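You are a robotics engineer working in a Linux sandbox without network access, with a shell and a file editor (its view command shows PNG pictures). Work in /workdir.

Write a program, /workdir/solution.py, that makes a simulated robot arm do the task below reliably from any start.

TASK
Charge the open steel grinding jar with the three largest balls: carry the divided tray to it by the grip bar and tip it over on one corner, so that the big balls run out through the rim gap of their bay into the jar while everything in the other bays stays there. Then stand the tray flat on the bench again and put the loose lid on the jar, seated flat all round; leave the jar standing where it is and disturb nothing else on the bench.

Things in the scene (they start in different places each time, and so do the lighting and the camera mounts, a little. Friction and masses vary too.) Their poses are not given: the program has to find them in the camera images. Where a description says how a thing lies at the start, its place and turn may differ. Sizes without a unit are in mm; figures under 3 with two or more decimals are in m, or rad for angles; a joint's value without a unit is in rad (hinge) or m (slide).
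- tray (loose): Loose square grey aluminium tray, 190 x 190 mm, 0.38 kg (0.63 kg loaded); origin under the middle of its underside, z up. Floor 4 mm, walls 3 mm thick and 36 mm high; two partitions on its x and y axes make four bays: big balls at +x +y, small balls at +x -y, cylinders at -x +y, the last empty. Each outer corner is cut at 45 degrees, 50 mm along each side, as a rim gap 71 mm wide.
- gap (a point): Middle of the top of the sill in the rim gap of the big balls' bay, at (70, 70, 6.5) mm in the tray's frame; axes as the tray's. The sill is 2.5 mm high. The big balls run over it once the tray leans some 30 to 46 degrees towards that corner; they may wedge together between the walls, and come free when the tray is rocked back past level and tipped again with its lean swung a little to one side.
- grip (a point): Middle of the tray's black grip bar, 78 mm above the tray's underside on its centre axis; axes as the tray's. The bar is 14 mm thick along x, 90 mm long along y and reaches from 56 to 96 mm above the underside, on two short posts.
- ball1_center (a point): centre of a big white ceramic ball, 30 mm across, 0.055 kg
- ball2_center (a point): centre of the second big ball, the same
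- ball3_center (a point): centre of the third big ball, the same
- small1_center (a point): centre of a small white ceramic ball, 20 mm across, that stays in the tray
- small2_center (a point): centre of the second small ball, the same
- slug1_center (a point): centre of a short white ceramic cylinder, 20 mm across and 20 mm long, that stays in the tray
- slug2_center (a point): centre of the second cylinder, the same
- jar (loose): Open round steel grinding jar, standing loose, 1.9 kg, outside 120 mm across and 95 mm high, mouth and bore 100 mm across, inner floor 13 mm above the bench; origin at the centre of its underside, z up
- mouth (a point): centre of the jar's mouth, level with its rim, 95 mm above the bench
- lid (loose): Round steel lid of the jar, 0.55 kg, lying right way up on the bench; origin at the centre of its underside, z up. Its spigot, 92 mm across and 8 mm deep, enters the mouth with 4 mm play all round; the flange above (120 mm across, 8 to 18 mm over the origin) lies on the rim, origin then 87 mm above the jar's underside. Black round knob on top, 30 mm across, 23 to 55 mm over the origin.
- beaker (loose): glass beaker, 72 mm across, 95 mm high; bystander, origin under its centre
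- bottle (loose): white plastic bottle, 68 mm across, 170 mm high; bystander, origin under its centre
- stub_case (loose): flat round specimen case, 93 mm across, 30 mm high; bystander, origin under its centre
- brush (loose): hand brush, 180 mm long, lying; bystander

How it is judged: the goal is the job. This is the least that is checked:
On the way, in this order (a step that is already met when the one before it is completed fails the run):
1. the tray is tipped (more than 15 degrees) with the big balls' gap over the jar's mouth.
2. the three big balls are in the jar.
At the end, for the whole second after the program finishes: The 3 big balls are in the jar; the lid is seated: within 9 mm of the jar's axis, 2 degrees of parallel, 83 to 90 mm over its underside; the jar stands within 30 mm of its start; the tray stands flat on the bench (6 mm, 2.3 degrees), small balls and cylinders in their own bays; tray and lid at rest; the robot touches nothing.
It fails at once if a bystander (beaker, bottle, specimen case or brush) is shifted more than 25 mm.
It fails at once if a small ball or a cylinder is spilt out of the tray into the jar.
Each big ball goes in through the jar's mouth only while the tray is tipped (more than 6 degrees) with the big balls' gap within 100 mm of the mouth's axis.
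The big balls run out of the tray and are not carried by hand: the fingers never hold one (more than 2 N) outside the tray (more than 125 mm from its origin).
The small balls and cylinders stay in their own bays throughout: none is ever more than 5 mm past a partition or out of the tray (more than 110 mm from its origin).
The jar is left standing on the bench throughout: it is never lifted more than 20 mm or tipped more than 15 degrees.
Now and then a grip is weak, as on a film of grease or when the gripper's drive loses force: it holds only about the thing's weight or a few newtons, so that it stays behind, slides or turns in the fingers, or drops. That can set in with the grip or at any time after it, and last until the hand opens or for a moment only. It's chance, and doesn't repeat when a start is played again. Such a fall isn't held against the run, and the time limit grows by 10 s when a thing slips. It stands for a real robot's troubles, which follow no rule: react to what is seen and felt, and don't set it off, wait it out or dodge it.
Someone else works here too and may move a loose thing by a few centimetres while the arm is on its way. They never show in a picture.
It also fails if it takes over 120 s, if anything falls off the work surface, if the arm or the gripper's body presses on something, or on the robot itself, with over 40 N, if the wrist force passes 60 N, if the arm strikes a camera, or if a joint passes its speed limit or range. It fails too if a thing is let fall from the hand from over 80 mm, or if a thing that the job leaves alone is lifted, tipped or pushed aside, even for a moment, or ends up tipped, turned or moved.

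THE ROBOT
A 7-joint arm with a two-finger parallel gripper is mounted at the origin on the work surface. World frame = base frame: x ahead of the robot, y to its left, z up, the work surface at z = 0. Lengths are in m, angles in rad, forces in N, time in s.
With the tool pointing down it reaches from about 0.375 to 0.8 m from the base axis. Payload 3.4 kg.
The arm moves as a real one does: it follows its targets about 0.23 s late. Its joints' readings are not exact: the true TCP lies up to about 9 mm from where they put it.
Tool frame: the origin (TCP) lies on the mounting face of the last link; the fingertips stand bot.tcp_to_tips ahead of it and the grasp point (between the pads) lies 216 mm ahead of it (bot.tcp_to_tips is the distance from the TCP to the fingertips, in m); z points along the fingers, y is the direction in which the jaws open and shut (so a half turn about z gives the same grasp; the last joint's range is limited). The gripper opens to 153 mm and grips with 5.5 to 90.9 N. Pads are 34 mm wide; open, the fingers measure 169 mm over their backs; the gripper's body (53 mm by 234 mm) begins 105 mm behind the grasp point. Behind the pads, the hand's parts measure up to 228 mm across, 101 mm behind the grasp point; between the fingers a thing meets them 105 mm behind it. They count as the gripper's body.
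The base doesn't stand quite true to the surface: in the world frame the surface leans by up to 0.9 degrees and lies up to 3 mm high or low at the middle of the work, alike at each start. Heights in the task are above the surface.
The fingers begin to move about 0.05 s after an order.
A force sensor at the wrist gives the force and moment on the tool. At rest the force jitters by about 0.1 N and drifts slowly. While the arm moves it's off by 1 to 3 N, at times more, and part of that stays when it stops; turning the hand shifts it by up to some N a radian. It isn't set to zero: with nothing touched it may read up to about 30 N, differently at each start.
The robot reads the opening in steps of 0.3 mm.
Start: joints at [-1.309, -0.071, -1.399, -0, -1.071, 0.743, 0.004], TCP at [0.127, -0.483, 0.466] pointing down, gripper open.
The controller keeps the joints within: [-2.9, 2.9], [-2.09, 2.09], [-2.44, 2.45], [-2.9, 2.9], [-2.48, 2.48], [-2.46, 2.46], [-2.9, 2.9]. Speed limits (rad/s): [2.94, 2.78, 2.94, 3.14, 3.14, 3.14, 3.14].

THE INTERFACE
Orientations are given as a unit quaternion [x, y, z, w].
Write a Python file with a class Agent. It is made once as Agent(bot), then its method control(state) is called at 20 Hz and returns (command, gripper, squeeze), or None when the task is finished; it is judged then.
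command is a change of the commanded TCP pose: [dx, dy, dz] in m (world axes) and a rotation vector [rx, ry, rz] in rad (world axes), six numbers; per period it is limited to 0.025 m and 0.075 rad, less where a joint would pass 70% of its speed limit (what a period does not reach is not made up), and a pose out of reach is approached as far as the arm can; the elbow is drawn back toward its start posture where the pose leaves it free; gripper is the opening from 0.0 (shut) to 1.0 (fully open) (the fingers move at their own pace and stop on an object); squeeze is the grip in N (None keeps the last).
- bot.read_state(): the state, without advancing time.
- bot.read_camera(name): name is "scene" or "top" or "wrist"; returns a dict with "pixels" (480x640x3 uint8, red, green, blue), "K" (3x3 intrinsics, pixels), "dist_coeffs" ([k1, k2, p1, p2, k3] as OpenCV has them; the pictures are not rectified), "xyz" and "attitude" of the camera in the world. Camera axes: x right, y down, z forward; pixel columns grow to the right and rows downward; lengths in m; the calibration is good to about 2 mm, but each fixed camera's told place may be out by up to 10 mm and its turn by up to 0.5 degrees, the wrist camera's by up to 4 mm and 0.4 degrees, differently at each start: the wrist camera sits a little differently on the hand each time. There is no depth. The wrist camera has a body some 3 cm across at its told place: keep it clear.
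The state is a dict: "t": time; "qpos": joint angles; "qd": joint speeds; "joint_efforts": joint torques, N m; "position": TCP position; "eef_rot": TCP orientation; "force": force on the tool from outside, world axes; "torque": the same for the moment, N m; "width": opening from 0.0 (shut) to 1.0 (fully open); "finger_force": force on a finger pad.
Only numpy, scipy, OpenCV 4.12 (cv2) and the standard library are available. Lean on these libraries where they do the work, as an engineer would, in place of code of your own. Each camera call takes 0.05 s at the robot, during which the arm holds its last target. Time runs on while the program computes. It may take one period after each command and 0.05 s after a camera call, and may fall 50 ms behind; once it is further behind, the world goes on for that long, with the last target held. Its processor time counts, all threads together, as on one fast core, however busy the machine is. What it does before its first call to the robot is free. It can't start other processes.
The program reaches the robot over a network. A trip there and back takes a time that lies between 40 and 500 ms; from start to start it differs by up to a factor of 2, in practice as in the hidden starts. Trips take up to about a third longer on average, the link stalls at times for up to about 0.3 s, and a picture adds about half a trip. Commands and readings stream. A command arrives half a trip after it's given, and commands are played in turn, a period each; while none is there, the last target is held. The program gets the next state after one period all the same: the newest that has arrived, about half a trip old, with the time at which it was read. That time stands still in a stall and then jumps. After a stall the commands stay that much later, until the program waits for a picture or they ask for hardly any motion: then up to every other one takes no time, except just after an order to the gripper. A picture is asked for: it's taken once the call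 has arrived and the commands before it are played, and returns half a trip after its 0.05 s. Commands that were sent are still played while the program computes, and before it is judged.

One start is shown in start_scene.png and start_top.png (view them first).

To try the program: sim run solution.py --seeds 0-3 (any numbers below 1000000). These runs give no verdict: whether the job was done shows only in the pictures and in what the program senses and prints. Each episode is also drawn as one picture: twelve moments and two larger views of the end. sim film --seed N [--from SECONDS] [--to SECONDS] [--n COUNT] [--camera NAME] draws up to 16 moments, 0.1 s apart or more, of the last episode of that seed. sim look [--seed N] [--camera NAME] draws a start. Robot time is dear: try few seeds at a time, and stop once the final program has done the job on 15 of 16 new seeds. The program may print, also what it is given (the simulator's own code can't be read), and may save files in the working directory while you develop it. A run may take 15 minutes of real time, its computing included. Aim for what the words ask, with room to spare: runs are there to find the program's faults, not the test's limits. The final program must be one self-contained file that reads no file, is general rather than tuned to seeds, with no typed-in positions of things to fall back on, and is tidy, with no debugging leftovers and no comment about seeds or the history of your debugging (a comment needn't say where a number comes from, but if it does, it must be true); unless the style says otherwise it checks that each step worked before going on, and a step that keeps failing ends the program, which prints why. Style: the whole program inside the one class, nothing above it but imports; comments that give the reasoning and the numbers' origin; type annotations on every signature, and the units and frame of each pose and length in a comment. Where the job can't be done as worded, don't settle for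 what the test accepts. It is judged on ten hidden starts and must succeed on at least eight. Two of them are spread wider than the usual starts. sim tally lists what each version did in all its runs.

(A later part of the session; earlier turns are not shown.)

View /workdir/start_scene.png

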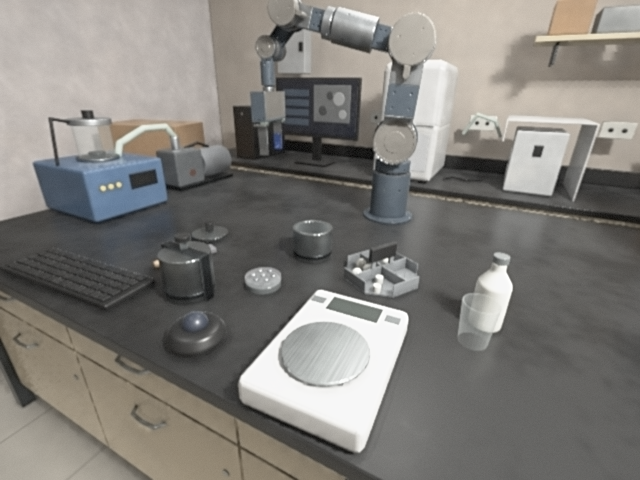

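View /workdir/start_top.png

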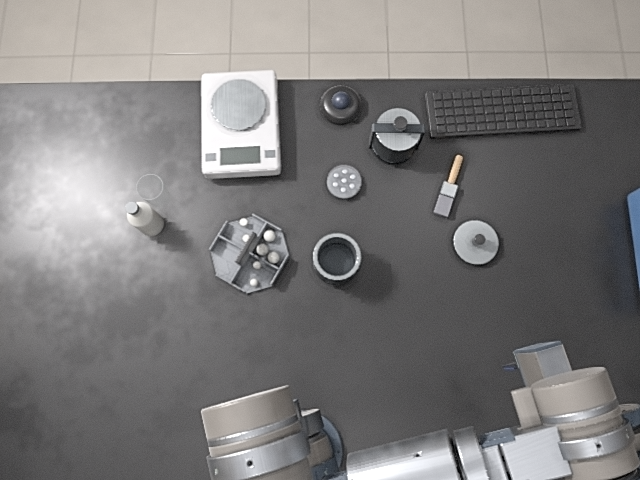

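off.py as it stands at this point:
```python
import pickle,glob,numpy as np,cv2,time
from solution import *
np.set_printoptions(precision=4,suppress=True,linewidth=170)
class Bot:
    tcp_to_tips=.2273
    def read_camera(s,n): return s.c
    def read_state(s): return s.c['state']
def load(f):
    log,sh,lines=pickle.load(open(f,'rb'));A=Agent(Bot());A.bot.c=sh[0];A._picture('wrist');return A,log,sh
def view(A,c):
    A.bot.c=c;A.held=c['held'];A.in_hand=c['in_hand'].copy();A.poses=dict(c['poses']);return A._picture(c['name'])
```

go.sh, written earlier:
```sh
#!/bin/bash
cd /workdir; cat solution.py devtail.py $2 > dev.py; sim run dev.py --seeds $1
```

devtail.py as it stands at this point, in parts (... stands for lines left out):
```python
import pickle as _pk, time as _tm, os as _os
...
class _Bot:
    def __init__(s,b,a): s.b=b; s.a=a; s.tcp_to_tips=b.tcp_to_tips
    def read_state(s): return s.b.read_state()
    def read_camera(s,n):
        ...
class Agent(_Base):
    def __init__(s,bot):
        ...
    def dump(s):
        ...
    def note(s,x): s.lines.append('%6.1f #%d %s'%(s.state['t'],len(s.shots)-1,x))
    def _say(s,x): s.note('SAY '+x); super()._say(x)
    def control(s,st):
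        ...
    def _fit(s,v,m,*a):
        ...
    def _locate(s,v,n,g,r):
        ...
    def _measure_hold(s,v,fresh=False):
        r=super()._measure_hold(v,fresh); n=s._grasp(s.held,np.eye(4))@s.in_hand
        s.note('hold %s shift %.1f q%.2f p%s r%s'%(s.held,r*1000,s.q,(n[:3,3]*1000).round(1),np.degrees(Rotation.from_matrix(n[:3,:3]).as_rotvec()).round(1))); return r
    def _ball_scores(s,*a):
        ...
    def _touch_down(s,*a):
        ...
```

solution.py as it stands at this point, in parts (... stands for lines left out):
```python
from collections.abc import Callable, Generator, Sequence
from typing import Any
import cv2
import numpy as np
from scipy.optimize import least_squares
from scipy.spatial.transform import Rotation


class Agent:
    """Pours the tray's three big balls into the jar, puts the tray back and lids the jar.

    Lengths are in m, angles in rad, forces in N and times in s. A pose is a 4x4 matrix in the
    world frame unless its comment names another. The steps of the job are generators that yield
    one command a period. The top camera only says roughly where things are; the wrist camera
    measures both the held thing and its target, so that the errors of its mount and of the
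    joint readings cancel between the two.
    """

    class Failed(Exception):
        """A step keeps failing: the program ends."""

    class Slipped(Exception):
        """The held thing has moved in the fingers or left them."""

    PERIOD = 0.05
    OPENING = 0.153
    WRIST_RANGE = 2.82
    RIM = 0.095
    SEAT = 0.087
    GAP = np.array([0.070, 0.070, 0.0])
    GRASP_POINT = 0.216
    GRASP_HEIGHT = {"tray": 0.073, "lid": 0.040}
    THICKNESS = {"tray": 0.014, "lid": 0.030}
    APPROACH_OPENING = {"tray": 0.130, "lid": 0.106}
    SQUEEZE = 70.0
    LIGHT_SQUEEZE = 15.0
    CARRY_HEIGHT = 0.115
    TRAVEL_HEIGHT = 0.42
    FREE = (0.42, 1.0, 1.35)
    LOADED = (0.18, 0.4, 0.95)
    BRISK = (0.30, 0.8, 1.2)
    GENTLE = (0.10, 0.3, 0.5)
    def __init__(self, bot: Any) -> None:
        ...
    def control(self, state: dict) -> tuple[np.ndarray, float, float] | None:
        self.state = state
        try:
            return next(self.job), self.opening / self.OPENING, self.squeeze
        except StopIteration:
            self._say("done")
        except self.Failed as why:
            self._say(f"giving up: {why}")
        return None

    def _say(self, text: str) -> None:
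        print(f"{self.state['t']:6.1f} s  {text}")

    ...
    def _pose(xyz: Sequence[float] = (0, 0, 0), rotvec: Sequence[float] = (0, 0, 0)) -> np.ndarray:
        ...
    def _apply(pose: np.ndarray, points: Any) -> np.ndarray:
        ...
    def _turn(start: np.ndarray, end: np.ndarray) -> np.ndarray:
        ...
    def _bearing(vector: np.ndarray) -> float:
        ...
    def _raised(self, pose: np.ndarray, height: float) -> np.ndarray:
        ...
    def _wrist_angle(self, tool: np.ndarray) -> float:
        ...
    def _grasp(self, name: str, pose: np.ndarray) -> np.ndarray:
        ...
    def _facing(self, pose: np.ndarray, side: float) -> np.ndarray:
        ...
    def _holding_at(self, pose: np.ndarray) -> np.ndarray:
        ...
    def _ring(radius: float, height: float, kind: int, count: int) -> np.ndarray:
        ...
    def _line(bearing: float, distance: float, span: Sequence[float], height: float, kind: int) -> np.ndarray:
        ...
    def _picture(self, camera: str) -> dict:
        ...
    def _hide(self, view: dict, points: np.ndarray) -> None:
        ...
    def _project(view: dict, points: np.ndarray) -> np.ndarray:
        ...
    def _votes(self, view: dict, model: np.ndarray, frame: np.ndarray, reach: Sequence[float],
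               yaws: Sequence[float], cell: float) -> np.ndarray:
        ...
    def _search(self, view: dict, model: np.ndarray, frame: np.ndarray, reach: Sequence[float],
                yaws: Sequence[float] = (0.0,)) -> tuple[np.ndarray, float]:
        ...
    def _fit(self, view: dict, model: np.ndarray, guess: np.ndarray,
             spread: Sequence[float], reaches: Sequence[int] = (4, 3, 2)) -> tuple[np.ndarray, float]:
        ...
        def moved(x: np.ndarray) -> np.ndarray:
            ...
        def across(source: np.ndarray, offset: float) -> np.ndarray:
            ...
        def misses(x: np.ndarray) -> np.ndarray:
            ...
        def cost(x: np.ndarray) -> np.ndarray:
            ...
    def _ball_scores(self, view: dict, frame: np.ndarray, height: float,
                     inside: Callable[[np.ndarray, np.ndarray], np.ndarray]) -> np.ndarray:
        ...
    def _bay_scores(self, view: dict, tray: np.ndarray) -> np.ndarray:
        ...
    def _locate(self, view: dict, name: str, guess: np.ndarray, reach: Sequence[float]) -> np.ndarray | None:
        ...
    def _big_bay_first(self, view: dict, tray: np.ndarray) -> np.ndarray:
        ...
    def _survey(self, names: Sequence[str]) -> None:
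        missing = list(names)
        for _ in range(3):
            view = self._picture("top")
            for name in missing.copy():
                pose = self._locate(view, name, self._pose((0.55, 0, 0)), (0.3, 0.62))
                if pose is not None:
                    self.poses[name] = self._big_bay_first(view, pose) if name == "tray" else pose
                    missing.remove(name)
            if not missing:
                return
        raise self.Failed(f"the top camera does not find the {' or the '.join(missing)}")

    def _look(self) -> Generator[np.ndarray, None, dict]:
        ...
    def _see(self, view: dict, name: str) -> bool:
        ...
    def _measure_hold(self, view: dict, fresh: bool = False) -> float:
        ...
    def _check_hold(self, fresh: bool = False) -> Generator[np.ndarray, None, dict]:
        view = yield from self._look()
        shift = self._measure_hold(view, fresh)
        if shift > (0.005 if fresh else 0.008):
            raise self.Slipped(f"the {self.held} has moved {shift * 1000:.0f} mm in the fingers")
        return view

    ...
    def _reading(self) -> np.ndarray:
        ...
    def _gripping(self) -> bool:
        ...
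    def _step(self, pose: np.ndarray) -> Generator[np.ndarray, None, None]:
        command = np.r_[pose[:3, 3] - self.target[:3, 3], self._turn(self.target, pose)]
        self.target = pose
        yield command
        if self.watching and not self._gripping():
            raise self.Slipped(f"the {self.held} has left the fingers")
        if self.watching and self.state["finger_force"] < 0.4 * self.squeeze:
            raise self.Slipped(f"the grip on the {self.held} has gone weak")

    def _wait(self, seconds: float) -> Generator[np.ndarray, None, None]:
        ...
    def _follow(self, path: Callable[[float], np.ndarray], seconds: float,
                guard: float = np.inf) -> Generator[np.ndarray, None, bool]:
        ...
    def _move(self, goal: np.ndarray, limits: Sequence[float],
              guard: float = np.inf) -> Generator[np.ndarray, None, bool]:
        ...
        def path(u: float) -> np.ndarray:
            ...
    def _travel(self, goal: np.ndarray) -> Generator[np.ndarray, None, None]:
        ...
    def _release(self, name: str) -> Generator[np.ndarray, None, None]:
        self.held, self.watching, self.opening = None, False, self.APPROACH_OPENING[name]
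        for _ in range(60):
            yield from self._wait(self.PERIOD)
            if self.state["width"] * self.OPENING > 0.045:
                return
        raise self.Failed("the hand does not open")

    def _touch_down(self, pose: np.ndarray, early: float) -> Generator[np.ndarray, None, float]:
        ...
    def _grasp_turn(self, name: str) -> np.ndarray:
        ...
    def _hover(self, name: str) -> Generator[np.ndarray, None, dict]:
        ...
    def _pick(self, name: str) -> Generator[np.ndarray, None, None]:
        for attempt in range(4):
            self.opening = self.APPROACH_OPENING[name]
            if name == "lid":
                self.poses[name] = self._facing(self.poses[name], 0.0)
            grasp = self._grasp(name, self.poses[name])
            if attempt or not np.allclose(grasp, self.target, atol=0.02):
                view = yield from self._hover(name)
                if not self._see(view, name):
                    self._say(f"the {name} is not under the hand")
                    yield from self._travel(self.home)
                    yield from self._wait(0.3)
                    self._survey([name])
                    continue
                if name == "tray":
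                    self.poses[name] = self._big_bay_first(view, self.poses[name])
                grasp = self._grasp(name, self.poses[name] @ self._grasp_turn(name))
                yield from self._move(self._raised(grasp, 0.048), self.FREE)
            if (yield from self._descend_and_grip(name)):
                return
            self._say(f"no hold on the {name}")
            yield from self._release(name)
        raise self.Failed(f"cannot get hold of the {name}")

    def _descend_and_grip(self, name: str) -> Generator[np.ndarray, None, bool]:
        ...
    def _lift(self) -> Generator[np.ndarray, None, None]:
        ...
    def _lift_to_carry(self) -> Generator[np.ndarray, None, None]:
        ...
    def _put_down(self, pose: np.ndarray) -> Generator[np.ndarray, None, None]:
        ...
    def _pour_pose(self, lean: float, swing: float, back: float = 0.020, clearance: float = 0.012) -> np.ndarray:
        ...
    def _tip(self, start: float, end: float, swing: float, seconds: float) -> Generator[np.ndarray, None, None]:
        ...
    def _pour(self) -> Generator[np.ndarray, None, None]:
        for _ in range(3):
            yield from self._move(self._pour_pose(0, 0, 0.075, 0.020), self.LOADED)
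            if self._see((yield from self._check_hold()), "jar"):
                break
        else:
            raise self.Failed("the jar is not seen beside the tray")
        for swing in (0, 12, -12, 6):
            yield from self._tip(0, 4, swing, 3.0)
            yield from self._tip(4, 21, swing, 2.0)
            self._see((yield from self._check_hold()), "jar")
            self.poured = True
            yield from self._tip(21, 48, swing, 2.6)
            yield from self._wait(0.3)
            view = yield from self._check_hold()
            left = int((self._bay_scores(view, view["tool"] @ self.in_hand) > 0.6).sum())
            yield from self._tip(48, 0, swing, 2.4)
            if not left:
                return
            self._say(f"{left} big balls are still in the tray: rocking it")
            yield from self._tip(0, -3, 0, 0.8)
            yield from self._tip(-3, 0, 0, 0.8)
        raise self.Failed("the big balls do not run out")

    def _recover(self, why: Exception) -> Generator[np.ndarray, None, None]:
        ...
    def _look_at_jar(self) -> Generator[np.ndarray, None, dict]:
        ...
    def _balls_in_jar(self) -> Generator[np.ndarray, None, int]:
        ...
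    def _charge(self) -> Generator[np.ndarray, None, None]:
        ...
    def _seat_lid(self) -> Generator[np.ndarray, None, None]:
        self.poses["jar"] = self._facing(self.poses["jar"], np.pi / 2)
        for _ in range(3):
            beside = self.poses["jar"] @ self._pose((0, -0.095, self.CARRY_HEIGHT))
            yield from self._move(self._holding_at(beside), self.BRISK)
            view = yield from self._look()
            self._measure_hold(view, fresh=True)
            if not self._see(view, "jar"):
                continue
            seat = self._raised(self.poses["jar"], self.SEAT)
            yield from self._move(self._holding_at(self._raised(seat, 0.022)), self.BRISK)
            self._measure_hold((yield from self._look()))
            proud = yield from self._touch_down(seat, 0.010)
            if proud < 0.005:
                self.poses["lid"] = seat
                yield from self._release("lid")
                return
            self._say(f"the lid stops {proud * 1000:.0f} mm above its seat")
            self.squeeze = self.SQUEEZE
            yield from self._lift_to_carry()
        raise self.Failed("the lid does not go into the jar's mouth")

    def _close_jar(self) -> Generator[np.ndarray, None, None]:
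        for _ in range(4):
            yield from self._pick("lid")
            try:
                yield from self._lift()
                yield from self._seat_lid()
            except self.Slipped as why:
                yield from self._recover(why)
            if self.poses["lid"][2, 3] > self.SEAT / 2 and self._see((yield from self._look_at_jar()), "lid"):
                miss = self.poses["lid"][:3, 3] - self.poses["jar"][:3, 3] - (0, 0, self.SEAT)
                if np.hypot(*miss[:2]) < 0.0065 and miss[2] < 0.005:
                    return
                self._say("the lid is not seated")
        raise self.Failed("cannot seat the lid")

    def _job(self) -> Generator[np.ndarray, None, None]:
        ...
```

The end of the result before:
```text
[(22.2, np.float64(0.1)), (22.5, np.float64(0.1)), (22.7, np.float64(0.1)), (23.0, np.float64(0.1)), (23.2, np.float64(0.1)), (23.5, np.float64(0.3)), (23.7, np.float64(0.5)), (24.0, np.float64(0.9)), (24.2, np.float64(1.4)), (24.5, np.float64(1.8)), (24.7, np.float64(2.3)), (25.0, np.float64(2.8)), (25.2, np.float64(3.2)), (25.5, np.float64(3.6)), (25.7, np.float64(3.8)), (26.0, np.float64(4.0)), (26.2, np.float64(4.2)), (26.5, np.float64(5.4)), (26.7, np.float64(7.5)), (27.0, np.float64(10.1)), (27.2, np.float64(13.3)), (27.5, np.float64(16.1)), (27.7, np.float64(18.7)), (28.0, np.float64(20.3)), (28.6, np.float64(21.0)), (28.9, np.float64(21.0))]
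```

```bash
cd /workdir; cat > solution.py <<'E'
from collections.abc import Callable, Generator, Sequence
from typing import Any

import cv2
import numpy as np
from scipy.optimize import least_squares
from scipy.spatial.transform import Rotation


class Agent:
    """Pours the tray's three big balls into the jar, puts the tray back and lids the jar.

    Units are m, rad, N and s unless a comment says otherwise. A pose is a 4x4 matrix, in the
    world frame unless its comment names another; a "tool" pose is the TCP's.

    The steps of the job are generators that yield one command a period. The top camera only
    says roughly where things are. The wrist camera then measures both the held thing and its
    target from close by, so the errors of its mount and of the joint readings mostly cancel.
    """

    class Failed(Exception):
        """A step keeps failing: the program ends."""

    class Slipped(Exception):
        """The grip has gone weak, or the held thing has moved in the fingers or left them."""

    Step = Generator[np.ndarray, None, None]

    # Given with the robot and the task.
    PERIOD = 0.05  # s
    OPENING = 0.153  # m, between the pads when fully open
    GRASP_POINT = 0.216  # m, tool z
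    RIM = 0.095  # m, the jar's rim over its underside
    SEAT = 0.087  # m, a seated lid's origin over the jar's underside
    GAP = (0.070, 0.070, 0.0)  # m, tray frame: the underside's edge below the big balls' sill
    THICKNESS = {"tray": 0.014, "lid": 0.030}  # m, the grip bar and the knob

    # m over the thing's origin. The fingertips, 11 mm lower, end 6 mm above the lower edge of
    # the bar or knob: a deep grip leaves the most room for sliding.
    GRASP_HEIGHT = {"tray": 0.073, "lid": 0.040}
    # m. As wide as keeps the fingers about within the thing's own outline, off its neighbours.
    APPROACH_OPENING = {"tray": 0.130, "lid": 0.106}
    SQUEEZE, FULL_SQUEEZE = 70.0, 90.0  # N: over ten times either weight, and the reserve
    WRIST_RANGE = 2.82  # rad: the last joint's 2.9, less room for corrections
    CARRY_HEIGHT = 0.115  # m, a held thing's underside over the bench: 20 mm over jar and beaker
    TRAVEL_HEIGHT = 0.42  # m, TCP z at which the fingertips pass 20 mm over the bottle

    # Limits of a move: speed (m/s), acceleration (m/s^2) and turn rate (rad/s).
    FREE = (0.42, 1.0, 1.35)  # a little under the command limits of 0.5 m/s and 1.5 rad/s
    BRISK = (0.30, 0.8, 1.2)  # with the lid
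    # The balls roll freely, and by its energy a ball hops a 2.5 mm sill from about 0.21 m/s.
    # It picks up 5/7 of a change in the tray's speed, so 0.18 m/s leaves a margin.
    LOADED = (0.18, 0.4, 0.95)
    GENTLE = (0.10, 0.3, 0.5)  # close to contact

    # Share of a ball's outline that must show. In trial pictures balls in plain view scored
    # over 0.7 and an empty bay under 0.45.
    BALL_SCORE = 0.55

    def __init__(self, bot: Any) -> None:
        self.bot = bot
        # A model has a row for each edge point, in the thing's frame: x, y, z (m), a level
        # normal, and +1 if the picture gets darker along that normal or -1 if it gets brighter.
        # The tray's edges are both sides of the 3 mm tops of its walls and partitions (outside
        # the bar's reach), and the outer side of its sills.
        edges = []
        for quarter in np.arange(4) * np.pi / 2:
            for side in (1, -1):
                edges.append(self._line(quarter, 0.0935 + side * 0.0015, (-0.040, 0.040), 0.036, side))
                edges.append(self._line(quarter, side * 0.0015, (0.046, 0.086), 0.036, side))
            edges.append(self._line(quarter + np.pi / 4, 0.099, (-0.026, 0.026), 0.0065, 1))
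        self.models = {
            "tray": np.vstack(edges),
            # In the pictures the bright rim measures about 1 mm narrower than its nominal 10 mm.
            "jar": np.vstack([self._ring(0.0596, self.RIM, 1, 60), self._ring(0.0507, self.RIM, -1, 60)]),
            "lid": np.vstack([self._ring(0.060, 0.018, 1, 72), self._ring(0.015, 0.055, -1, 24)]),
        }
        # Points (m, the thing's frame) that span the tray's body and the lid's flange.
        corners = [(a * x, b * y) for x, y in ((0.095, 0.045), (0.045, 0.095)) for a in (1, -1) for b in (1, -1)]
        self.hulls = {
            "tray": np.array([(x, y, z) for x, y in corners for z in (0.0, 0.036)]),
            "lid": np.vstack([self._ring(0.060, z, 1, 24)[:, :3] for z in (0.008, 0.018)]),
        }
        self.state: dict = {}
        self.home = np.eye(4)  # tool pose at the start, out of the top camera's way
        self.target = np.eye(4)  # tool pose last commanded
        self.mount: np.ndarray | None = None  # the wrist camera's pose in the tool frame
        self.poses: dict[str, np.ndarray] = {}  # where each thing stands, or stood if it is held
        self.held: str | None = None
        self.in_hand = np.eye(4)  # the held thing's pose in the tool frame
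        self.watch_force = False  # whether a sagging finger force interrupts the step
        self.tipped = False  # whether balls may have left the tray
        self.opening = self.OPENING  # m, commanded
        self.squeeze = self.SQUEEZE  # N, commanded
        self.job = self._job()

    def control(self, state: dict) -> tuple[np.ndarray, float, float] | None:
        self.state = state
        try:
            return next(self.job), self.opening / self.OPENING, self.squeeze
        except StopIteration:
            self._say("done")
        except self.Failed as why:
            self._say(f"giving up: {why}")
        return None

    def _say(self, text: str) -> None:
        print(f"{self.state['t']:6.1f} s  {text}")

    # ---------------------------------------------------------------- geometry

    @staticmethod
    def _pose(xyz: Sequence[float] = (0, 0, 0), rotvec: Sequence[float] = (0, 0, 0)) -> np.ndarray:
        """The pose with this origin (m) and rotation vector (rad), in the frame they are given in."""
        pose = np.eye(4)
        pose[:3, :3] = cv2.Rodrigues(np.array(rotvec, float))[0]
        pose[:3, 3] = xyz
        return pose

    @staticmethod
    def _apply(pose: np.ndarray, points: np.ndarray | Sequence[float]) -> np.ndarray:
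        """Points (m) given in the pose's own frame, in the frame that the pose is given in."""
        return np.asarray(points) @ pose[:3, :3].T + pose[:3, 3]

    @staticmethod
    def _turn(start: np.ndarray, end: np.ndarray) -> np.ndarray:
        """The rotation vector (rad, world axes) that turns one pose into the other."""
        return Rotation.from_matrix(end[:3, :3] @ start[:3, :3].T).as_rotvec()

    @staticmethod
    def _bearing(vector: np.ndarray) -> float:
        """The angle (rad) of a world vector from the x axis, seen from above."""
        return float(np.arctan2(vector[1], vector[0]))

    def _raised(self, pose: np.ndarray, height: float) -> np.ndarray:
        """The pose moved by height (m) along world z."""
        return self._pose((0, 0, height)) @ pose

    def _wrist_angle(self, tool: np.ndarray) -> float:
        """The last joint's angle (rad) for a downward tool pose: 0 when tool x points at the base."""
        return (self._bearing(tool[:, 3]) - self._bearing(tool[:, 0])) % (2 * np.pi) - np.pi

    def _grasp(self, name: str, pose: np.ndarray) -> np.ndarray:
        """The tool pose that grips a thing at this pose, with the jaws along the thing's x.

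        The wrist camera, which sits on the tool's -x side, is then over the thing's +y side.
        On the tray that gives it a free view of the big balls' bay and of the jar beyond.
        """
        tool = self._pose((0, 0, self.GRASP_HEIGHT[name] + self.GRASP_POINT))  # the thing's frame
        tool[:3, :3] = [[0, -1, 0], [-1, 0, 0], [0, 0, -1]]
        return pose @ tool

    def _facing(self, pose: np.ndarray, side: float) -> np.ndarray:
        """A round thing's pose, its +y chosen to point side (rad) to the left of straight outwards."""
        return self._pose(pose[:3, 3], (0, 0, self._bearing(pose[:, 3]) + side - np.pi / 2))

    def _holding_at(self, pose: np.ndarray) -> np.ndarray:
        """The tool pose that brings the held thing to this pose."""
        return pose @ np.linalg.inv(self.in_hand)

    # ------------------------------------------------------------------ vision

    @staticmethod
    def _ring(radius: float, height: float, sign: int, count: int) -> np.ndarray:
        """Model rows for a level circle about the thing's z axis; radius and height in m."""
        angle = np.arange(count) * 2 * np.pi / count
        normal = np.c_[np.cos(angle), np.sin(angle)]
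        return np.c_[radius * normal, np.full(count, height), normal, np.full(count, sign)]

    @staticmethod
    def _line(bearing: float, distance: float, span: Sequence[float], height: float, sign: int) -> np.ndarray:
        """Model rows, 5 mm apart, for a level edge whose normal has this bearing (rad).

        Distance (along the normal), span (along the edge) and height are in m, in the thing's frame.
        """
        c, s = np.cos(bearing), np.sin(bearing)
        return np.array([(distance * c - u * s, distance * s + u * c, height, c, s, sign)
                         for u in np.arange(span[0], span[1] + 0.001, 0.005)])

    def _picture(self, camera: str) -> dict:
        """A view: the undistorted grey picture, a mask of its unhidden pixels and its projection.

        A wrist view also has the tool pose at the instant of the picture.
        """
        shot = self.bot.read_camera(camera)
        self.state = self.bot.read_state()
        pose = self._pose(shot["xyz"], Rotation.from_quat(shot["attitude"]).as_rotvec())
        gray = cv2.undistort(cv2.cvtColor(shot["pixels"], cv2.COLOR_RGB2GRAY), shot["K"], shot["dist_coeffs"])
        view = {"gray": gray.astype(np.float32), "clear": np.ones_like(gray),
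                "matrix": shot["K"] @ np.linalg.inv(pose)[:3]}
        if camera == "wrist":
            if self.mount is None:  # the first picture is taken before the arm moves
                self.mount = np.linalg.inv(self._reading()) @ pose
            view["tool"] = pose @ np.linalg.inv(self.mount)
            # The gripper's body and the fingers (m, tool frame), some 3 mm oversize for the error
            # of the mount. The body hides everything on its +x side.
            half = self.state["width"] * self.OPENING / 2
            parts = [[(x, y, 0.111) for x in (-0.029, 0.2) for y in (-0.117, 0.117)]]
            for side in (1, -1):
                parts.append([(x, side * (half + y), z) for x in (-0.020, 0.020) for y in (-0.003, 0.011)
                              for z in (0.111, self.bot.tcp_to_tips)])
            for part in parts:
                self._hide(view, self._apply(view["tool"], np.array(part)))
        return view

    def _hide(self, view: dict, points: np.ndarray) -> None:
        """Masks out the convex hull of these points (m, world)."""
        cv2.fillConvexPoly(view["clear"], cv2.convexHull(self._project(view, points).astype(np.int32)), 0)

    @staticmethod
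    def _project(view: dict, points: np.ndarray) -> np.ndarray:
        """The pixels of these points (m, world)."""
        rays = points @ view["matrix"][:, :3].T + view["matrix"][:, 3]
        return rays[..., :2] / rays[..., 2:]

    def _votes(self, view: dict, model: np.ndarray, frame: np.ndarray, reach: Sequence[float],
               yaws: Sequence[float], cell: float) -> np.ndarray:
        """How well (-1 to 1) the model matches at each yaw (rad) and each place on a grid.

        The grid lies in the xy plane of the pose frame, has cells of this size (m) and extends by
        reach (m, along x and y) to both sides. Each level of the model is correlated with the
        picture's gradients, rectified onto the plane of that level.
        """
        pad = int(np.hypot(model[:, 0], model[:, 1]).max() / cell) + 2
        nx, ny = (round(r / cell) + pad for r in reach)
        votes = np.zeros((len(yaws), 2 * (ny - pad) + 1, 2 * (nx - pad) + 1), np.float32)
        for height in np.unique(model[:, 2]):
            level = model[model[:, 2] == height]
            grid = [[cell, 0, -cell * nx], [0, cell, -cell * ny], [0, 0, height], [0, 0, 1]]
            plan, clear = (cv2.warpPerspective(view[key], view["matrix"] @ frame @ grid, (2 * nx + 1, 2 * ny + 1),
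                                               flags=cv2.WARP_INVERSE_MAP | cv2.INTER_LINEAR)
                           for key in ("gray", "clear"))
            plan = cv2.GaussianBlur(plan, (0, 0), 0.9)
            fields = np.array([cv2.Sobel(plan, -1, *order, scale=1 / 8) for order in ((1, 0), (0, 1))])
            # Gradients well over 4 grey levels a cell all count alike, whatever the lighting.
            fields *= clear / (np.linalg.norm(fields, axis=0) + 4)
            for vote, yaw in zip(votes, yaws):
                turn = self._pose(rotvec=(0, 0, yaw))[:2, :2].T
                columns, rows = (np.round(level[:, :2] @ turn / cell).astype(int) + pad).T
                for field, weight in zip(fields, (level[:, 3:5] @ turn).T * level[:, 5]):
                    kernel = np.zeros((2 * pad + 1, 2 * pad + 1), np.float32)
                    np.add.at(kernel, (rows, columns), weight)
                    vote -= cv2.matchTemplate(field, kernel, cv2.TM_CCORR)
        return votes / len(model)

    def _search(self, view: dict, model: np.ndarray, frame: np.ndarray, reach: Sequence[float],
                yaws: Sequence[float] = (0.0,)) -> tuple[np.ndarray, float]:
        """The best matching pose within reach (m, along x and y) of the pose frame, and its vote."""
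        cell = 0.002  # m: one to three wrist pixels, well within what the fit pulls in
        votes = self._votes(view, model, frame, reach, yaws, cell)
        k, row, column = np.unravel_index(votes.argmax(), votes.shape)
        shift = ((column - votes.shape[2] // 2) * cell, (row - votes.shape[1] // 2) * cell, 0)
        return frame @ self._pose(shift, (0, 0, yaws[k])), float(votes.max())

    def _fit(self, view: dict, model: np.ndarray, guess: np.ndarray, spread: Sequence[float],
             reaches: Sequence[int] = (4, 3, 2)) -> tuple[np.ndarray, float]:
        """The pose near guess that fits the picture's edges, and the share of points that agree.

        Spread is how far the guess may be out: three lengths (m) and three angles (rad) in its
        own frame, 0 holding one fixed. Each round seeks the edges within its reach (pixels).
        """
        points = model[:, :3]
        tangents = np.c_[-model[:, 4], model[:, 3], np.zeros(len(model))]
        image = cv2.GaussianBlur(view["gray"], (0, 0), 0.7)

        def moved(x: np.ndarray) -> np.ndarray:
            return guess @ self._pose(*(x * spread).reshape(2, 3))

        def across(source: np.ndarray, offset: float) -> np.ndarray:
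            grid = pixels[:, None] + (steps + offset)[:, None] * normals[:, None]
            return cv2.remap(source, grid.astype(np.float32), None, cv2.INTER_LINEAR)

        def misses(x: np.ndarray) -> np.ndarray:
            return ((self._project(view, self._apply(moved(x), points)) - edges) * normals).sum(1)[found]

        def cost(x: np.ndarray) -> np.ndarray:
            # A Cauchy loss lets stray edges go; the prior on x stays quadratic.
            miss = misses(x) / 0.7
            return np.r_[np.sign(miss) * np.sqrt(np.log1p(miss ** 2)), x]

        x = np.zeros(6)
        for reach in reaches:
            pixels = self._project(view, self._apply(moved(x), points))
            ahead = self._project(view, self._apply(moved(x), points + 0.001 * tangents)) - pixels
            normals = np.c_[-ahead[:, 1], ahead[:, 0]] / np.linalg.norm(ahead, axis=1)[:, None]
            steps = np.arange(-reach, reach + 0.1, 0.25)
            contrast = model[:, 5:] * (across(image, -0.75) - across(image, 0.75))
            best = steps[contrast.argmax(1)]
            visible = across(view["clear"], 0).all(1)
            found = visible & (contrast.max(1) > 4) & (abs(best) < reach)
            edges = pixels + best[:, None] * normals
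            x = least_squares(cost, x, method="lm", max_nfev=80).x
        # A thing that is more than two thirds hidden cannot get a full share.
        return moved(x), float((abs(misses(x)) < 1.2).sum() / max(visible.sum(), len(model) / 3))

    def _ball_scores(self, view: dict, name: str, pose: np.ndarray) -> np.ndarray:
        """The three best matches for a big ball in the jar, or in the tray's +x +y bay, at this pose."""
        y, x = np.mgrid[-85:86, -85:86] * 0.001  # m, the thing's frame
        # Where a ball's centre can be, with a few mm to spare, and its height (m): floor plus radius.
        if name == "jar":
            height, inside = 0.028, np.hypot(x, y) < 0.040
        else:
            height, inside = 0.019, (x > 0.012) & (y > 0.012) & (x + y < 0.148)
        votes = self._votes(view, self._ring(0.015, height, 1, 32), pose, (0.085, 0.085), (0.0,), 0.001)[0] * inside
        scores = []
        for _ in range(3):
            _, score, _, where = cv2.minMaxLoc(votes)
            scores.append(score)
            cv2.circle(votes, where, 24, 0, -1)  # two centres are at least 30 cells apart
        return np.array(scores)

    def _count_balls(self, view: dict, name: str, pose: np.ndarray) -> int:
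        """How many big balls show in the jar or the tray at this pose."""
        return int((self._ball_scores(view, name, pose) > self.BALL_SCORE).sum())

    def _locate(self, view: dict, name: str, guess: np.ndarray, reach: Sequence[float]) -> np.ndarray | None:
        """The pose of a standing thing within reach (m, along x and y) of the pose guess, if it shows."""
        model = self.models[name]
        yaws = np.radians(np.arange(-45, 45, 5)) if name == "tray" else (0.0,)  # its model repeats every 90 deg
        pose, _ = self._search(view, model, guess, reach, yaws)
        rise = 0.01 if "tool" in view else 0.001  # m: only the wrist camera is near enough to range by size
        pose, share = self._fit(view, model, pose, (0.01, 0.01, rise, 0, 0, 0.1 * (name == "tray")))
        return pose if share > 0.55 else None

    def _big_bay_first(self, view: dict, tray: np.ndarray) -> np.ndarray:
        """The tray's pose, turned by quarters until the big balls are at +x +y."""
        turned = [tray @ self._pose(rotvec=(0, 0, k * np.pi / 2)) for k in range(4)]
        scores = [np.maximum(self._ball_scores(view, "tray", pose) - self.BALL_SCORE, 0).sum() for pose in turned]
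        return turned[int(np.argmax(scores))]

    def _survey(self, names: Sequence[str]) -> None:
        """Finds these things with the top camera, anywhere on the bench in front of the arm."""
        missing = list(names)
        for _ in range(3):
            view = self._picture("top")
            for name in missing.copy():
                # World x 0.25 to 0.85 m and y within 0.62 m.
                pose = self._locate(view, name, self._pose((0.55, 0, 0)), (0.3, 0.62))
                if pose is not None:
                    self.poses[name] = self._big_bay_first(view, pose) if name == "tray" else pose
                    missing.remove(name)
            if not missing:
                return
        raise self.Failed(f"the top camera does not find the {' or the '.join(missing)}")

    def _look(self) -> Generator[np.ndarray, None, dict]:
        """A wrist view, once the arm has made up its 0.23 s of lag."""
        yield from self._wait(0.4)
        view = self._picture("wrist")
        self.target = view["tool"]  # commands are relative: carry on from where the arm really is
        return view

    def _see(self, view: dict, name: str) -> bool:
        """Updates a standing thing's pose from a wrist view, and says whether it showed."""
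        if self.held:
            view = {**view, "clear": view["clear"].copy()}
            self._hide(view, self._apply(view["tool"] @ self.in_hand, self.hulls[self.held]))
        # 80 mm covers the top camera's error and someone having moved the thing.
        pose = self._locate(view, name, self.poses[name], (0.08, 0.08))
        if pose is not None:
            self.poses[name] = pose
        return pose is not None

    def _measure_hold(self, view: dict, refine: bool = False) -> float:
        """Updates the held thing's pose in the hand; returns how far (m) it has slid or swung.

        Glare behind a tipped tray can pull a free fit a few mm off. So unless it is told to
        refine, this keeps the known pose for as long as the picture agrees with it.
        """
        # The fit works in the thing's frame raised to the pads, about which a slipping thing swings.
        pivot = self._pose((0, 0, self.GRASP_HEIGHT[self.held]))
        model = self.models[self.held] - np.r_[pivot[:3, 3], 0, 0, 0]
        before = view["tool"] @ self.in_hand @ pivot
        if self.held == "tray":  # flat pads leave it free to slide along y and z and to swing about x
            spread, swings = (0.002, 0.003, 0.005, 0.05, 0.005, 0.005), np.radians(np.arange(-42, 43, 6))
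        else:  # the lid hangs plumb under its knob, which the fingers partly hide
            spread, swings = (0.003, 0.003, 0.005, 0.005, 0.005, 0), (0.0,)
            model = model[model[:, 5] > 0]
        if refine:
            pose, share = self._fit(view, model, before, spread)
        else:
            pose, share = self._fit(view, model, before, (2e-4, 2e-4, 2e-4, 5e-4, 5e-4, 5e-4), (2,))
        if share < 0.6:
            # Try every swing, and slides (m) nearly to where it would leave the pads.
            frames = [before @ self._pose((0, 0, -slide), (swing, 0, 0))
                      for swing in swings for slide in (0.0, 0.010, 0.020)]
            guesses, votes = zip(*(self._search(view, model, frame, (0.004, 0.024)) for frame in frames))
            others, shares = zip(*(self._fit(view, model, guesses[k], spread) for k in np.argsort(votes)[-3:]))
            if max(shares) > max(share + 0.15, 0.45):  # a poor picture alone is no sign of a slip
                pose = others[int(np.argmax(shares))]
        self.in_hand = np.linalg.inv(view["tool"]) @ pose @ np.linalg.inv(pivot)
        # A shift along x is only the jaws centring the thing.
        moves = self._apply(np.linalg.inv(before) @ pose, model[:, :3]) - model[:, :3]
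        return float(np.hypot(moves[:, 1], moves[:, 2]).max())

    def _check_hold(self, refine: bool = False) -> Generator[np.ndarray, None, dict]:
        """A wrist view that shows the held thing still where it was in the hand."""
        view = yield from self._look()
        shift = self._measure_hold(view, refine)
        if shift > (0.005 if refine else 0.008):  # m: over twice the shifts measured on firm grips
            raise self.Slipped(f"the {self.held} has moved {shift * 1000:.0f} mm in the fingers")
        return view

    # ------------------------------------------------------------------ motion

    def _reading(self) -> np.ndarray:
        """The tool pose in the newest state."""
        return self._pose(self.state["position"], Rotation.from_quat(self.state["eef_rot"]).as_rotvec())

    def _gripping(self, name: str) -> bool:
        """Whether the jaws stand within 5 mm of the thickness of this thing's handle."""
        return abs(self.state["width"] * self.OPENING - self.THICKNESS[name]) < 0.005

    def _step(self, tool: np.ndarray) -> Step:
        """Commands this tool pose for one period, and feels for a slip."""
        command = np.r_[tool[:3, 3] - self.target[:3, 3], self._turn(self.target, tool)]
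        self.target = tool
        yield command
        if self.held and not self._gripping(self.held):
            raise self.Slipped(f"the {self.held} has left the fingers")
        if self.watch_force and self.state["finger_force"] < 0.4 * self.SQUEEZE:
            raise self.Slipped(f"the grip on the {self.held} has gone weak")

    def _wait(self, seconds: float) -> Step:
        for _ in range(round(seconds / self.PERIOD)):
            yield from self._step(self.target)

    def _follow(self, path: Callable[[float], np.ndarray], seconds: float,
                guard: float = np.inf) -> Generator[np.ndarray, None, bool]:
        """Eases along tool poses path(0) to path(1); False if a force change of guard (N) stops it."""
        force = self.state["force"]
        for u in np.linspace(0, 1, int(seconds / self.PERIOD) + 2)[1:]:
            yield from self._step(path(u * u * (3 - 2 * u)))
            if np.linalg.norm(self.state["force"] - force) > guard:
                return False
        return True

    def _move(self, goal: np.ndarray, limits: Sequence[float],
              guard: float = np.inf) -> Generator[np.ndarray, None, bool]:
        """Moves to the tool pose goal; False if a force change of guard (N) stops it.

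        The held thing, or else the TCP, goes on an arc round the base, and the hand spins the
        way round that keeps the last joint in its range.
        """
        start = self.target
        pivot = self.in_hand[:3, 3] if self.held else np.zeros(3)  # m, tool frame
        # The pivot at both ends: radius (m), bearing (rad) and height (m) about the base axis.
        a, b = (np.array([np.hypot(*p[:2]), self._bearing(p), p[2]])
                for p in (self._apply(start, pivot), self._apply(goal, pivot)))
        twist = self._wrist_angle(goal) - self._wrist_angle(start)
        spin = self._bearing(goal[:, 3]) - self._bearing(start[:, 3]) - twist  # rad, about world z
        # The rest of the turn is made in the tool frame, so a lean never wanders round the tray.
        tilt = start[:3, :3].T @ self._turn(start, self._pose(rotvec=(0, 0, -spin)) @ goal)

        def path(u: float) -> np.ndarray:
            radius, bearing, height = a + u * (b - a)
            pose = self._pose(rotvec=(0, 0, u * spin)) @ start @ self._pose(rotvec=u * tilt)
            pose[:3, 3] = (radius * np.cos(bearing), radius * np.sin(bearing), height) - pose[:3, :3] @ pivot
            return pose

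        speed, acceleration, rate = limits
        length = max(np.linalg.norm((b - a) * (1, max(a[0], b[0]), 1)), np.linalg.norm(pivot) * np.linalg.norm(tilt))
        # The last joint may turn 1.4 times as fast as the tool and stay under 70 % of its limit.
        angle = max(np.hypot(spin, np.linalg.norm(tilt)), abs(twist) / 1.4)
        # The easing peaks at 1.5 d/T in speed and 6 d/T^2 in acceleration (3 rad/s^2 for turns).
        seconds = max(1.5 * length / speed, np.sqrt(6 * length / acceleration), 1.5 * angle / rate, np.sqrt(2 * angle))
        return (yield from self._follow(path, seconds, guard))

    def _travel(self, goal: np.ndarray) -> Step:
        """Takes the empty hand to the tool pose goal, over everything unless it is within 90 mm."""
        far = np.linalg.norm(goal[:2, 3] - self.target[:2, 3]) > 0.09
        height = max(goal[2, 3], self.TRAVEL_HEIGHT if far else 0.0)  # m, TCP z
        if height > self.target[2, 3] + 0.02:
            yield from self._move(self._raised(self.target, height - self.target[2, 3]), self.FREE)
        yield from self._move(self._raised(goal, height - goal[2, 3]), self.FREE)
        if height > goal[2, 3]:
            yield from self._move(goal, self.FREE)

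    def _release(self, name: str) -> Step:
        """Opens the hand, and waits until the pads stand 15 mm wider than the handle."""
        self.held, self.watch_force, self.opening = None, False, self.APPROACH_OPENING[name]
        for _ in range(60):
            yield from self._wait(self.PERIOD)
            if self.state["width"] * self.OPENING > self.THICKNESS[name] + 0.015:
                return
        raise self.Failed("the hand does not open")

    def _touch_down(self, pose: np.ndarray, early: float) -> Generator[np.ndarray, None, float]:
        """Lowers the held thing until it is borne; returns how far (m) above this pose that was.

        It creeps from early (m) above the pose to at most 8 mm below it. Contact measures some
        11 N/mm and is felt up to a second late, so 3.2 mm/s keeps the force under 40 N.
        """
        goal = self._holding_at(pose)
        creep = 0.0032 * self.PERIOD  # m a period
        force = self.state["force"][2]
        yield from self._move(self._raised(goal, early), self.GENTLE)
        pressed = 0
        for _ in range(round((early + 0.008) / creep)):
            yield from self._step(self._raised(self.target, -creep))
            # 3.5 N, twice running, is over the sensor's error in motion and most of the weight.
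            pressed = pressed + 1 if self.state["force"][2] - force > 3.5 else 0
            if pressed == 2:
                break
        contact = self._reading()[2, 3]  # m, TCP z: the commands have run on past it
        yield from self._step(self._raised(self.target, contact - self.target[2, 3]))
        return float(contact - goal[2, 3])

    # ------------------------------------------------------ picking and placing

    def _grasp_turn(self, name: str) -> np.ndarray:
        """No turn or, if the last joint cannot reach the usual grasp, a half turn (the thing's frame)."""
        reachable = abs(self._wrist_angle(self._grasp(name, self.poses[name]))) < self.WRIST_RANGE
        return self._pose(rotvec=(0, 0, 0 if reachable else np.pi))

    def _hover(self, name: str) -> Generator[np.ndarray, None, dict]:
        """A wrist view from just over a thing."""
        grasp = self._grasp(name, self.poses[name] @ self._grasp_turn(name))
        # Tool frame: 65 mm up puts the fingertips 30 mm over the handle, and 25 mm aside brings
        # the whole tray out from behind the gripper's body.
        yield from self._travel(grasp @ self._pose((0.025, 0, -0.065)))
        return (yield from self._look())

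    def _pick(self, name: str) -> Step:
        """Grips the tray or the lid where it stands."""
        for attempt in range(4):
            self.opening = self.APPROACH_OPENING[name]
            if name == "lid":
                self.poses[name] = self._facing(self.poses[name], 0.0)
            turn = np.eye(4)
            # Just after putting a thing down, the hand is already round its handle.
            if attempt or not np.allclose(self._grasp(name, self.poses[name]), self.target, atol=0.02):
                view = yield from self._hover(name)
                if not self._see(view, name):
                    self._say(f"the {name} is not under the hand")
                    yield from self._travel(self.home)
                    yield from self._wait(0.3)
                    self._survey([name])
                    continue
                if name == "tray":
                    self.poses[name] = self._big_bay_first(view, self.poses[name])
                turn = self._grasp_turn(name)
                # Line up while the fingertips are still 14 mm over the handle.
                yield from self._move(self._raised(self._grasp(name, self.poses[name] @ turn), 0.048), self.FREE)
            if (yield from self._descend_and_grip(name, turn)):
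                return
            self._say(f"no hold on the {name}")
            yield from self._release(name)
        raise self.Failed(f"cannot get hold of the {name}")

    def _descend_and_grip(self, name: str, turn: np.ndarray) -> Generator[np.ndarray, None, bool]:
        """Shuts the jaws on a thing, after a last look in case it was moved; turn is in its frame."""
        grasp = self._grasp(name, self.poses[name] @ turn)
        for _ in range(3):
            if not (yield from self._move(grasp, self.GENTLE, 10.0)):
                yield from self._move(self._raised(self.target, 0.05), self.FREE)
                return False
            if not self._see((yield from self._look()), name):
                return False
            grasp = self._grasp(name, self.poses[name] @ turn)
            # Up to 8 mm and 0.05 rad can be made good while the jaws shut.
            offset = np.linalg.norm(grasp[:3, 3] - self.target[:3, 3])
            if offset < 0.008 and np.linalg.norm(self._turn(self.target, grasp)) < 0.05:
                break
        else:
            return False
        self.opening, self.squeeze = 0.0, self.SQUEEZE
        yield from self._move(grasp, self.GENTLE)
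        for _ in range(40):
            yield from self._wait(self.PERIOD)
            if self.state["finger_force"] > 0.6 * self.SQUEEZE and self._gripping(name):
                self.held, self.watch_force = name, True
                self.in_hand = np.linalg.inv(grasp) @ self.poses[name]
                return True
        return False

    def _lift(self) -> Step:
        """Lifts the gripped thing, checking at a harmless 15 mm that it has come along."""
        yield from self._move(self._raised(self.target, 0.015), self.GENTLE)
        yield from self._check_hold(refine=True)
        yield from self._level_at_carry_height()

    def _level_at_carry_height(self) -> Step:
        pose = self.target @ self.in_hand
        height = self.poses["jar"][2, 3] + self.CARRY_HEIGHT  # m, world z
        level = self._pose((*pose[:2, 3], height), (0, 0, self._bearing(pose[:, 0])))
        yield from self._move(self._holding_at(level), self.LOADED)

    def _put_down(self, pose: np.ndarray) -> Step:
        """Stands the held thing at this pose and lets go."""
        name = self.held
        self.watch_force = False  # there is no better answer to a weak grip than this
        now = self.target @ self.in_hand
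        if np.linalg.norm(now[:2, 3] - pose[:2, 3]) > 0.02 or np.linalg.norm(self._turn(now, pose)) > 0.3:
            yield from self._level_at_carry_height()
            yield from self._move(self._holding_at(self._raised(pose, self.CARRY_HEIGHT)), self.LOADED)
            now = self.target @ self.in_hand
        # 35 mm up it is clear of the bench even if it has slid to the fingertips on the way.
        if now[2, 3] - pose[2, 3] > 0.04:
            yield from self._move(self._holding_at(self._raised(pose, 0.035)), self.LOADED)
        self._measure_hold((yield from self._look()), refine=True)
        yield from self._touch_down(pose, 0.003)
        self.poses[name] = pose
        yield from self._release(name)

    def _recover(self, why: Exception) -> Step:
        """After a slip: puts the thing back where it stood, or notes where it fell, and opens the hand."""
        self._say(str(why))
        name, self.watch_force, self.squeeze = self.held, False, self.FULL_SQUEEZE
        try:
            if self._gripping(name):
                if (self.target @ self.in_hand)[2, 3] - self.poses[name][2, 3] > 0.04:
                    self._measure_hold((yield from self._look()))  # it may have swung
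                yield from self._put_down(self.poses[name])
                return
        except self.Slipped as again:
            self._say(str(again))
        jar, fallen = self.poses["jar"], self._reading() @ self.in_hand
        on_jar = name == "lid" and np.linalg.norm(fallen[:2, 3] - jar[:2, 3]) < 0.05  # within the mouth
        height = jar[2, 3] + self.SEAT * on_jar  # m, world z
        self.poses[name] = self._pose((*fallen[:2, 3], height), (0, 0, self._bearing(fallen[:, 0])))
        yield from self._release(name)

    # ------------------------------------------------------------------ pouring

    def _pour_pose(self, lean: float, swing: float, back: float = 0.020, clearance: float = 0.012) -> np.ndarray:
        """The tool pose that leans the tray by lean (rad), swing (rad) to the left of its gap.

        The gap is back (m) short of the jar's axis: the balls fly some 10 to 40 mm on before they
        are below the rim. The tray's lowest point is clearance (m) over the rim.
        """
        jar = self.poses["jar"][:3, 3]
        # The gap points to the robot's right and a little outwards, which keeps the tray on the
        # near side of the jar, away from the tall things at the back. For a jar near either end
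        # of the reach (radii in m) it points more nearly sideways (deg from straight outwards).
        sideways = np.interp(np.hypot(*jar[:2]), (0.40, 0.55, 0.63, 0.72), (85, 65, 65, 80))
        heading = self._bearing(jar) - np.radians(sideways)
        axis = np.array([-np.sin(heading + swing), np.cos(heading + swing), 0])
        tray = self._pose(rotvec=lean * axis) @ self._pose(rotvec=(0, 0, heading - np.pi / 4))
        tray[:2, 3] = jar[:2] - back * np.array([np.cos(heading), np.sin(heading)]) - self._apply(tray, self.GAP)[:2]
        tray[2, 3] = jar[2] + self.RIM + clearance - self._apply(tray, self.hulls["tray"])[:, 2].min()
        return self._holding_at(tray)

    def _tip(self, start: float, end: float, swing: float, seconds: float) -> Step:
        """Changes the lean from start to end about the gap; these and swing are in degrees."""
        def path(u: float) -> np.ndarray:
            return self._pour_pose(np.radians(start + u * (end - start)), np.radians(swing))

        yield from self._move(path(0.0), self.GENTLE)
        yield from self._follow(path, seconds)

    def _pour(self) -> Step:
        """Carries the tray to the jar and tips it until the big balls' bay is empty."""
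        # Stop with the gap 75 mm or more short of the jar's axis, where its whole mouth shows.
        for back in (0.075, 0.100, 0.125):
            yield from self._move(self._pour_pose(0, 0, back, 0.020), self.LOADED)
            if self._see((yield from self._check_hold()), "jar"):
                break
        else:
            raise self.Failed("the jar is not seen beside the tray")
        for swing in (0, -12, 10, -6):
            # Creeping through the first 3 degrees brings the balls to the sill too slowly to hop
            # it. The next degrees are quick, so a straggler that does hop leaves a well tipped tray.
            yield from self._tip(0, 3, swing, 2.4)
            self.tipped = True
            yield from self._tip(3, 21, swing, 1.6)
            # Short of the 30 degrees at which they run: is the grip firm and the jar still there?
            self._see((yield from self._check_hold()), "jar")
            yield from self._tip(21, 48, swing, 2.6)  # past the 46 degrees that they may need
            yield from self._wait(0.3)
            view = yield from self._check_hold()
            left = self._count_balls(view, "tray", view["tool"] @ self.in_hand)
            yield from self._tip(48, 0, swing, 2.4)
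            if not left:
                return
            self._say(f"{left} big balls are still in the tray: rocking it")
            # Straight back and only a little, so the small balls roll slowly past their own gap.
            yield from self._tip(0, -3, 0, 0.8)
            yield from self._tip(-3, 0, 0, 0.8)
        raise self.Failed("the big balls do not run out")

    def _look_at_jar(self) -> Generator[np.ndarray, None, dict]:
        """A wrist view straight down on the jar, with the hand turned as for putting the lid on."""
        self.poses["jar"] = self._facing(self.poses["jar"], np.pi / 2)
        # Tool frame: the camera over the axis, and the fingertips 50 mm over a seated lid's knob.
        shift = self._pose((-self.mount[0, 3], 0, -0.165))
        yield from self._travel(self._grasp("lid", self.poses["jar"]) @ shift)
        return (yield from self._look())

    def _check_charge(self) -> Step:
        """Makes sure that the three big balls lie in the jar."""
        count = 0
        for _ in range(4):
            view = yield from self._look_at_jar()
            if self._see(view, "jar"):
                count = self._count_balls(view, "jar", self.poses["jar"])
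            if count == 3:
                self._say("the three big balls are in the jar")
                return
        raise self.Failed(f"the big balls' bay is empty, but only {count} of them show in the jar")

    def _charge(self) -> Step:
        """Gets the big balls out of the tray, and the tray back flat on the bench."""
        for _ in range(7):
            yield from self._pick("tray")
            try:
                yield from self._lift()
                if self.in_hand[0, 1] > 0:
                    # Gripped the other way round, the big balls' bay is hidden. A quarter turn
                    # leaves the tray's footprint as it was and brings the usual grasp into range.
                    self._say("turning the tray for a better grip")
                    yield from self._put_down(self.poses["tray"] @ self._pose(rotvec=(0, 0, np.pi / 2)))
                    continue
                yield from self._pour()
                yield from self._put_down(self.poses["tray"])
            except self.Slipped as why:
                yield from self._recover(why)
            if self.tipped:
                view = yield from self._hover("tray")
                # The fit is for a level tray, and a tray on top of something stands too high:
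                # the bench's lean and the joints' error account for up to 15 mm against the jar.
                flat = self._see(view, "tray") and self.poses["tray"][2, 3] < self.poses["jar"][2, 3] + 0.015
                if flat and not self._count_balls(view, "tray", self.poses["tray"]):
                    return
        raise self.Failed("cannot empty the big balls' bay and stand the tray flat")

    # ------------------------------------------------------------------ the lid

    def _seat_lid(self) -> Step:
        """Carries the lid to the jar, lowers it into the mouth and lets go."""
        self.poses["jar"] = self._facing(self.poses["jar"], np.pi / 2)
        for _ in range(3):
            # With the lid 95 mm short of the axis (jar frame), one picture shows both lid and rim.
            beside = self.poses["jar"] @ self._pose((0, -0.095, self.CARRY_HEIGHT))
            yield from self._move(self._holding_at(beside), self.BRISK)
            self.watch_force = False  # from here the jar is the nearest place to put it down
            view = yield from self._look()
            self._measure_hold(view, refine=True)
            if not self._see(view, "jar"):
                continue
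            seat = self._raised(self.poses["jar"], self.SEAT)
            yield from self._move(self._holding_at(self._raised(seat, 0.022)), self.BRISK)
            self._measure_hold((yield from self._look()))
            # A spigot that misses the mouth lands 8 mm early, so the creep starts at 10 mm.
            proud = yield from self._touch_down(seat, 0.010)
            if proud < 0.005:
                self.poses["lid"] = seat
                yield from self._release("lid")
                return
            self._say(f"the lid stops {proud * 1000:.0f} mm above its seat")
            yield from self._level_at_carry_height()
        yield from self._put_down(self.poses["lid"])
        raise self.Failed("the lid does not go into the jar's mouth")

    def _close_jar(self) -> Step:
        """Puts the lid on the jar, and ends with the hand clear above it."""
        for _ in range(6):
            yield from self._pick("lid")
            try:
                yield from self._lift()
                yield from self._seat_lid()
            except self.Slipped as why:
                yield from self._recover(why)
            if self.poses["lid"][2, 3] > self.SEAT / 2 and self._see((yield from self._look_at_jar()), "lid"):
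                # m, world axes. A lid caught on the rim is beyond the 4 mm play and 4 mm or more high.
                miss = self.poses["lid"][:3, 3] - self.poses["jar"][:3, 3] - (0, 0, self.SEAT)
                if np.hypot(*miss[:2]) < 0.006 and -0.006 < miss[2] < 0.0025:
                    self._say("the lid is seated")
                    return
                self._say("the lid is not seated")
        raise self.Failed("cannot seat the lid")

    def _job(self) -> Step:
        self.home = self.target = self._reading()
        self._picture("wrist")  # learns where the camera sits on the hand
        self._survey(["tray", "jar", "lid"])
        yield from self._charge()
        yield from self._check_charge()
        yield from self._close_jar()
E
sed -i 's/fresh=False/refine=False/; s/_measure_hold(v,fresh)/_measure_hold(v,refine)/' devtail.py
cat > t8.py <<'E'
from off import *
A,log,sh=load(sorted(glob.glob('d/run_*'))[0])
for g in sorted(glob.glob('d/top_*')):
    c,w,st=pickle.load(open(g,'rb'));c['state']=st;A.bot.c=c;v=A._picture('top');o=[]
    for n in('tray','jar','lid'):
        s=A._votes(v,A.models[n],A._pose((.55,0,0)),(.3,.62),np.radians(np.arange(-45,45,5)) if n=='tray' else (0,),.002).max(0)
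        _,m,_,at=cv2.minMaxLoc(s);cv2.circle(s,at,25,0,-1);o+=[m,s.max()]
    print(np.round(o,2))
E
python3 t8.py; ./go.sh 9-14
```

```text
[0.55 0.2  0.89 0.54 0.86 0.54]
[0.49 0.19 0.89 0.57 0.86 0.56]
[0.43 0.17 0.9  0.54 0.86 0.57]
[0.52 0.19 0.89 0.56 0.84 0.6 ]
[0.48 0.15 0.9  0.56 0.88 0.58]
[0.55 0.19 0.92 0.59 0.86 0.62]
[0.46 0.15 0.89 0.53 0.87 0.54]
[0.42 0.15 0.9  0.57 0.85 0.54]
[0.53 0.16 0.9  0.58 0.88 0.62]
[0.4  0.14 0.9  0.59 0.87 0.57]
[0.49 0.15 0.89 0.57 0.84 0.56]
[0.49 0.14 0.9  0.56 0.88 0.55]
[0.46 0.16 0.91 0.59 0.87 0.59]
[0.53 0.18 0.92 0.39 0.87 0.61]
[0.44 0.17 0.91 0.43 0.83 0.62]
[0.54 0.19 0.88 0.52 0.83 0.55]
[0.49 0.18 0.89 0.57 0.86 0.6 ]
[0.51 0.15 0.91 0.55 0.86 0.61]
[0.54 0.17 0.9  0.56 0.86 0.53]
[0.37 0.13 0.91 0.54 0.87 0.62]
seed 9: ran (68.74 s, 0.95 s of it while the program computed)
  peaks (forces smoothed over 0.04 s; joint_speed as a share of its limit): {'wrist_N': 6.84, 'joint_speed': 0.58}; upsets: ['lid was moved 22 mm at 48.8 s']
  printed:
      10.5 s  the tray has moved 15 mm in the fingers
      46.8 s  the three big balls are in the jar
      67.3 s  the lid is seated
      67.3 s  done
    log 1799222946655
seed 10: ran (65.83 s, 0.62 s of it while the program computed)
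  peaks (forces smoothed over 0.04 s; joint_speed as a share of its limit): {'wrist_N': 9.42, 'joint_speed': 0.54}
  printed:
      42.5 s  the three big balls are in the jar
      64.3 s  the lid is seated
      64.3 s  done
    log 1799222946708
seed 11: ran (68.48 s, 0.62 s of it while the program computed)
  peaks (forces smoothed over 0.04 s; joint_speed as a share of its limit): {'wrist_N': 9.83, 'joint_speed': 0.32}
  printed:
      45.0 s  the three big balls are in the jar
      67.0 s  the lid is seated
      67.0 s  done
    log 1799222946674
seed 12: ran (61.98 s, 0.64 s of it while the program computed)
  peaks (forces smoothed over 0.04 s; joint_speed as a share of its limit): {'wrist_N': 13.42, 'joint_speed': 0.42}
  printed:
      38.6 s  the three big balls are in the jar
      60.5 s  the lid is seated
      60.5 s  done
    log 1799222946524
seed 13: ran (61.81 s, 1.05 s of it while the program computed)
  peaks (forces smoothed over 0.04 s; joint_speed as a share of its limit): {'wrist_N': 9.88, 'joint_speed': 0.54}; upsets: ['lid was moved 32 mm at 2.4 s']
  printed:
      39.3 s  the three big balls are in the jar
      60.4 s  the lid is seated
      60.4 s  done
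    log 1799223003444
seed 14: ran (69.36 s, 0.6 s of it while the program computed)
  peaks (forces smoothed over 0.04 s; joint_speed as a share of its limit): {'wrist_N': 13.69, 'joint_speed': 0.42}
  printed:
      46.6 s  the three big balls are in the jar
      67.9 s  the lid is seated
      67.9 s  done
    log 1799223010712
seed 9 drawn, picture: /workdir/pics/film_36_9.png
seed 10 drawn, picture: /workdir/pics/film_36_10.png
seed 11 drawn, picture: /workdir/pics/film_36_11.png
seed 12 drawn, picture: /workdir/pics/film_36_12.png
seed 13 drawn, picture: /workdir/pics/film_36_13.png
seed 14 drawn, picture: /workdir/pics/film_36_14.png
6 run
```

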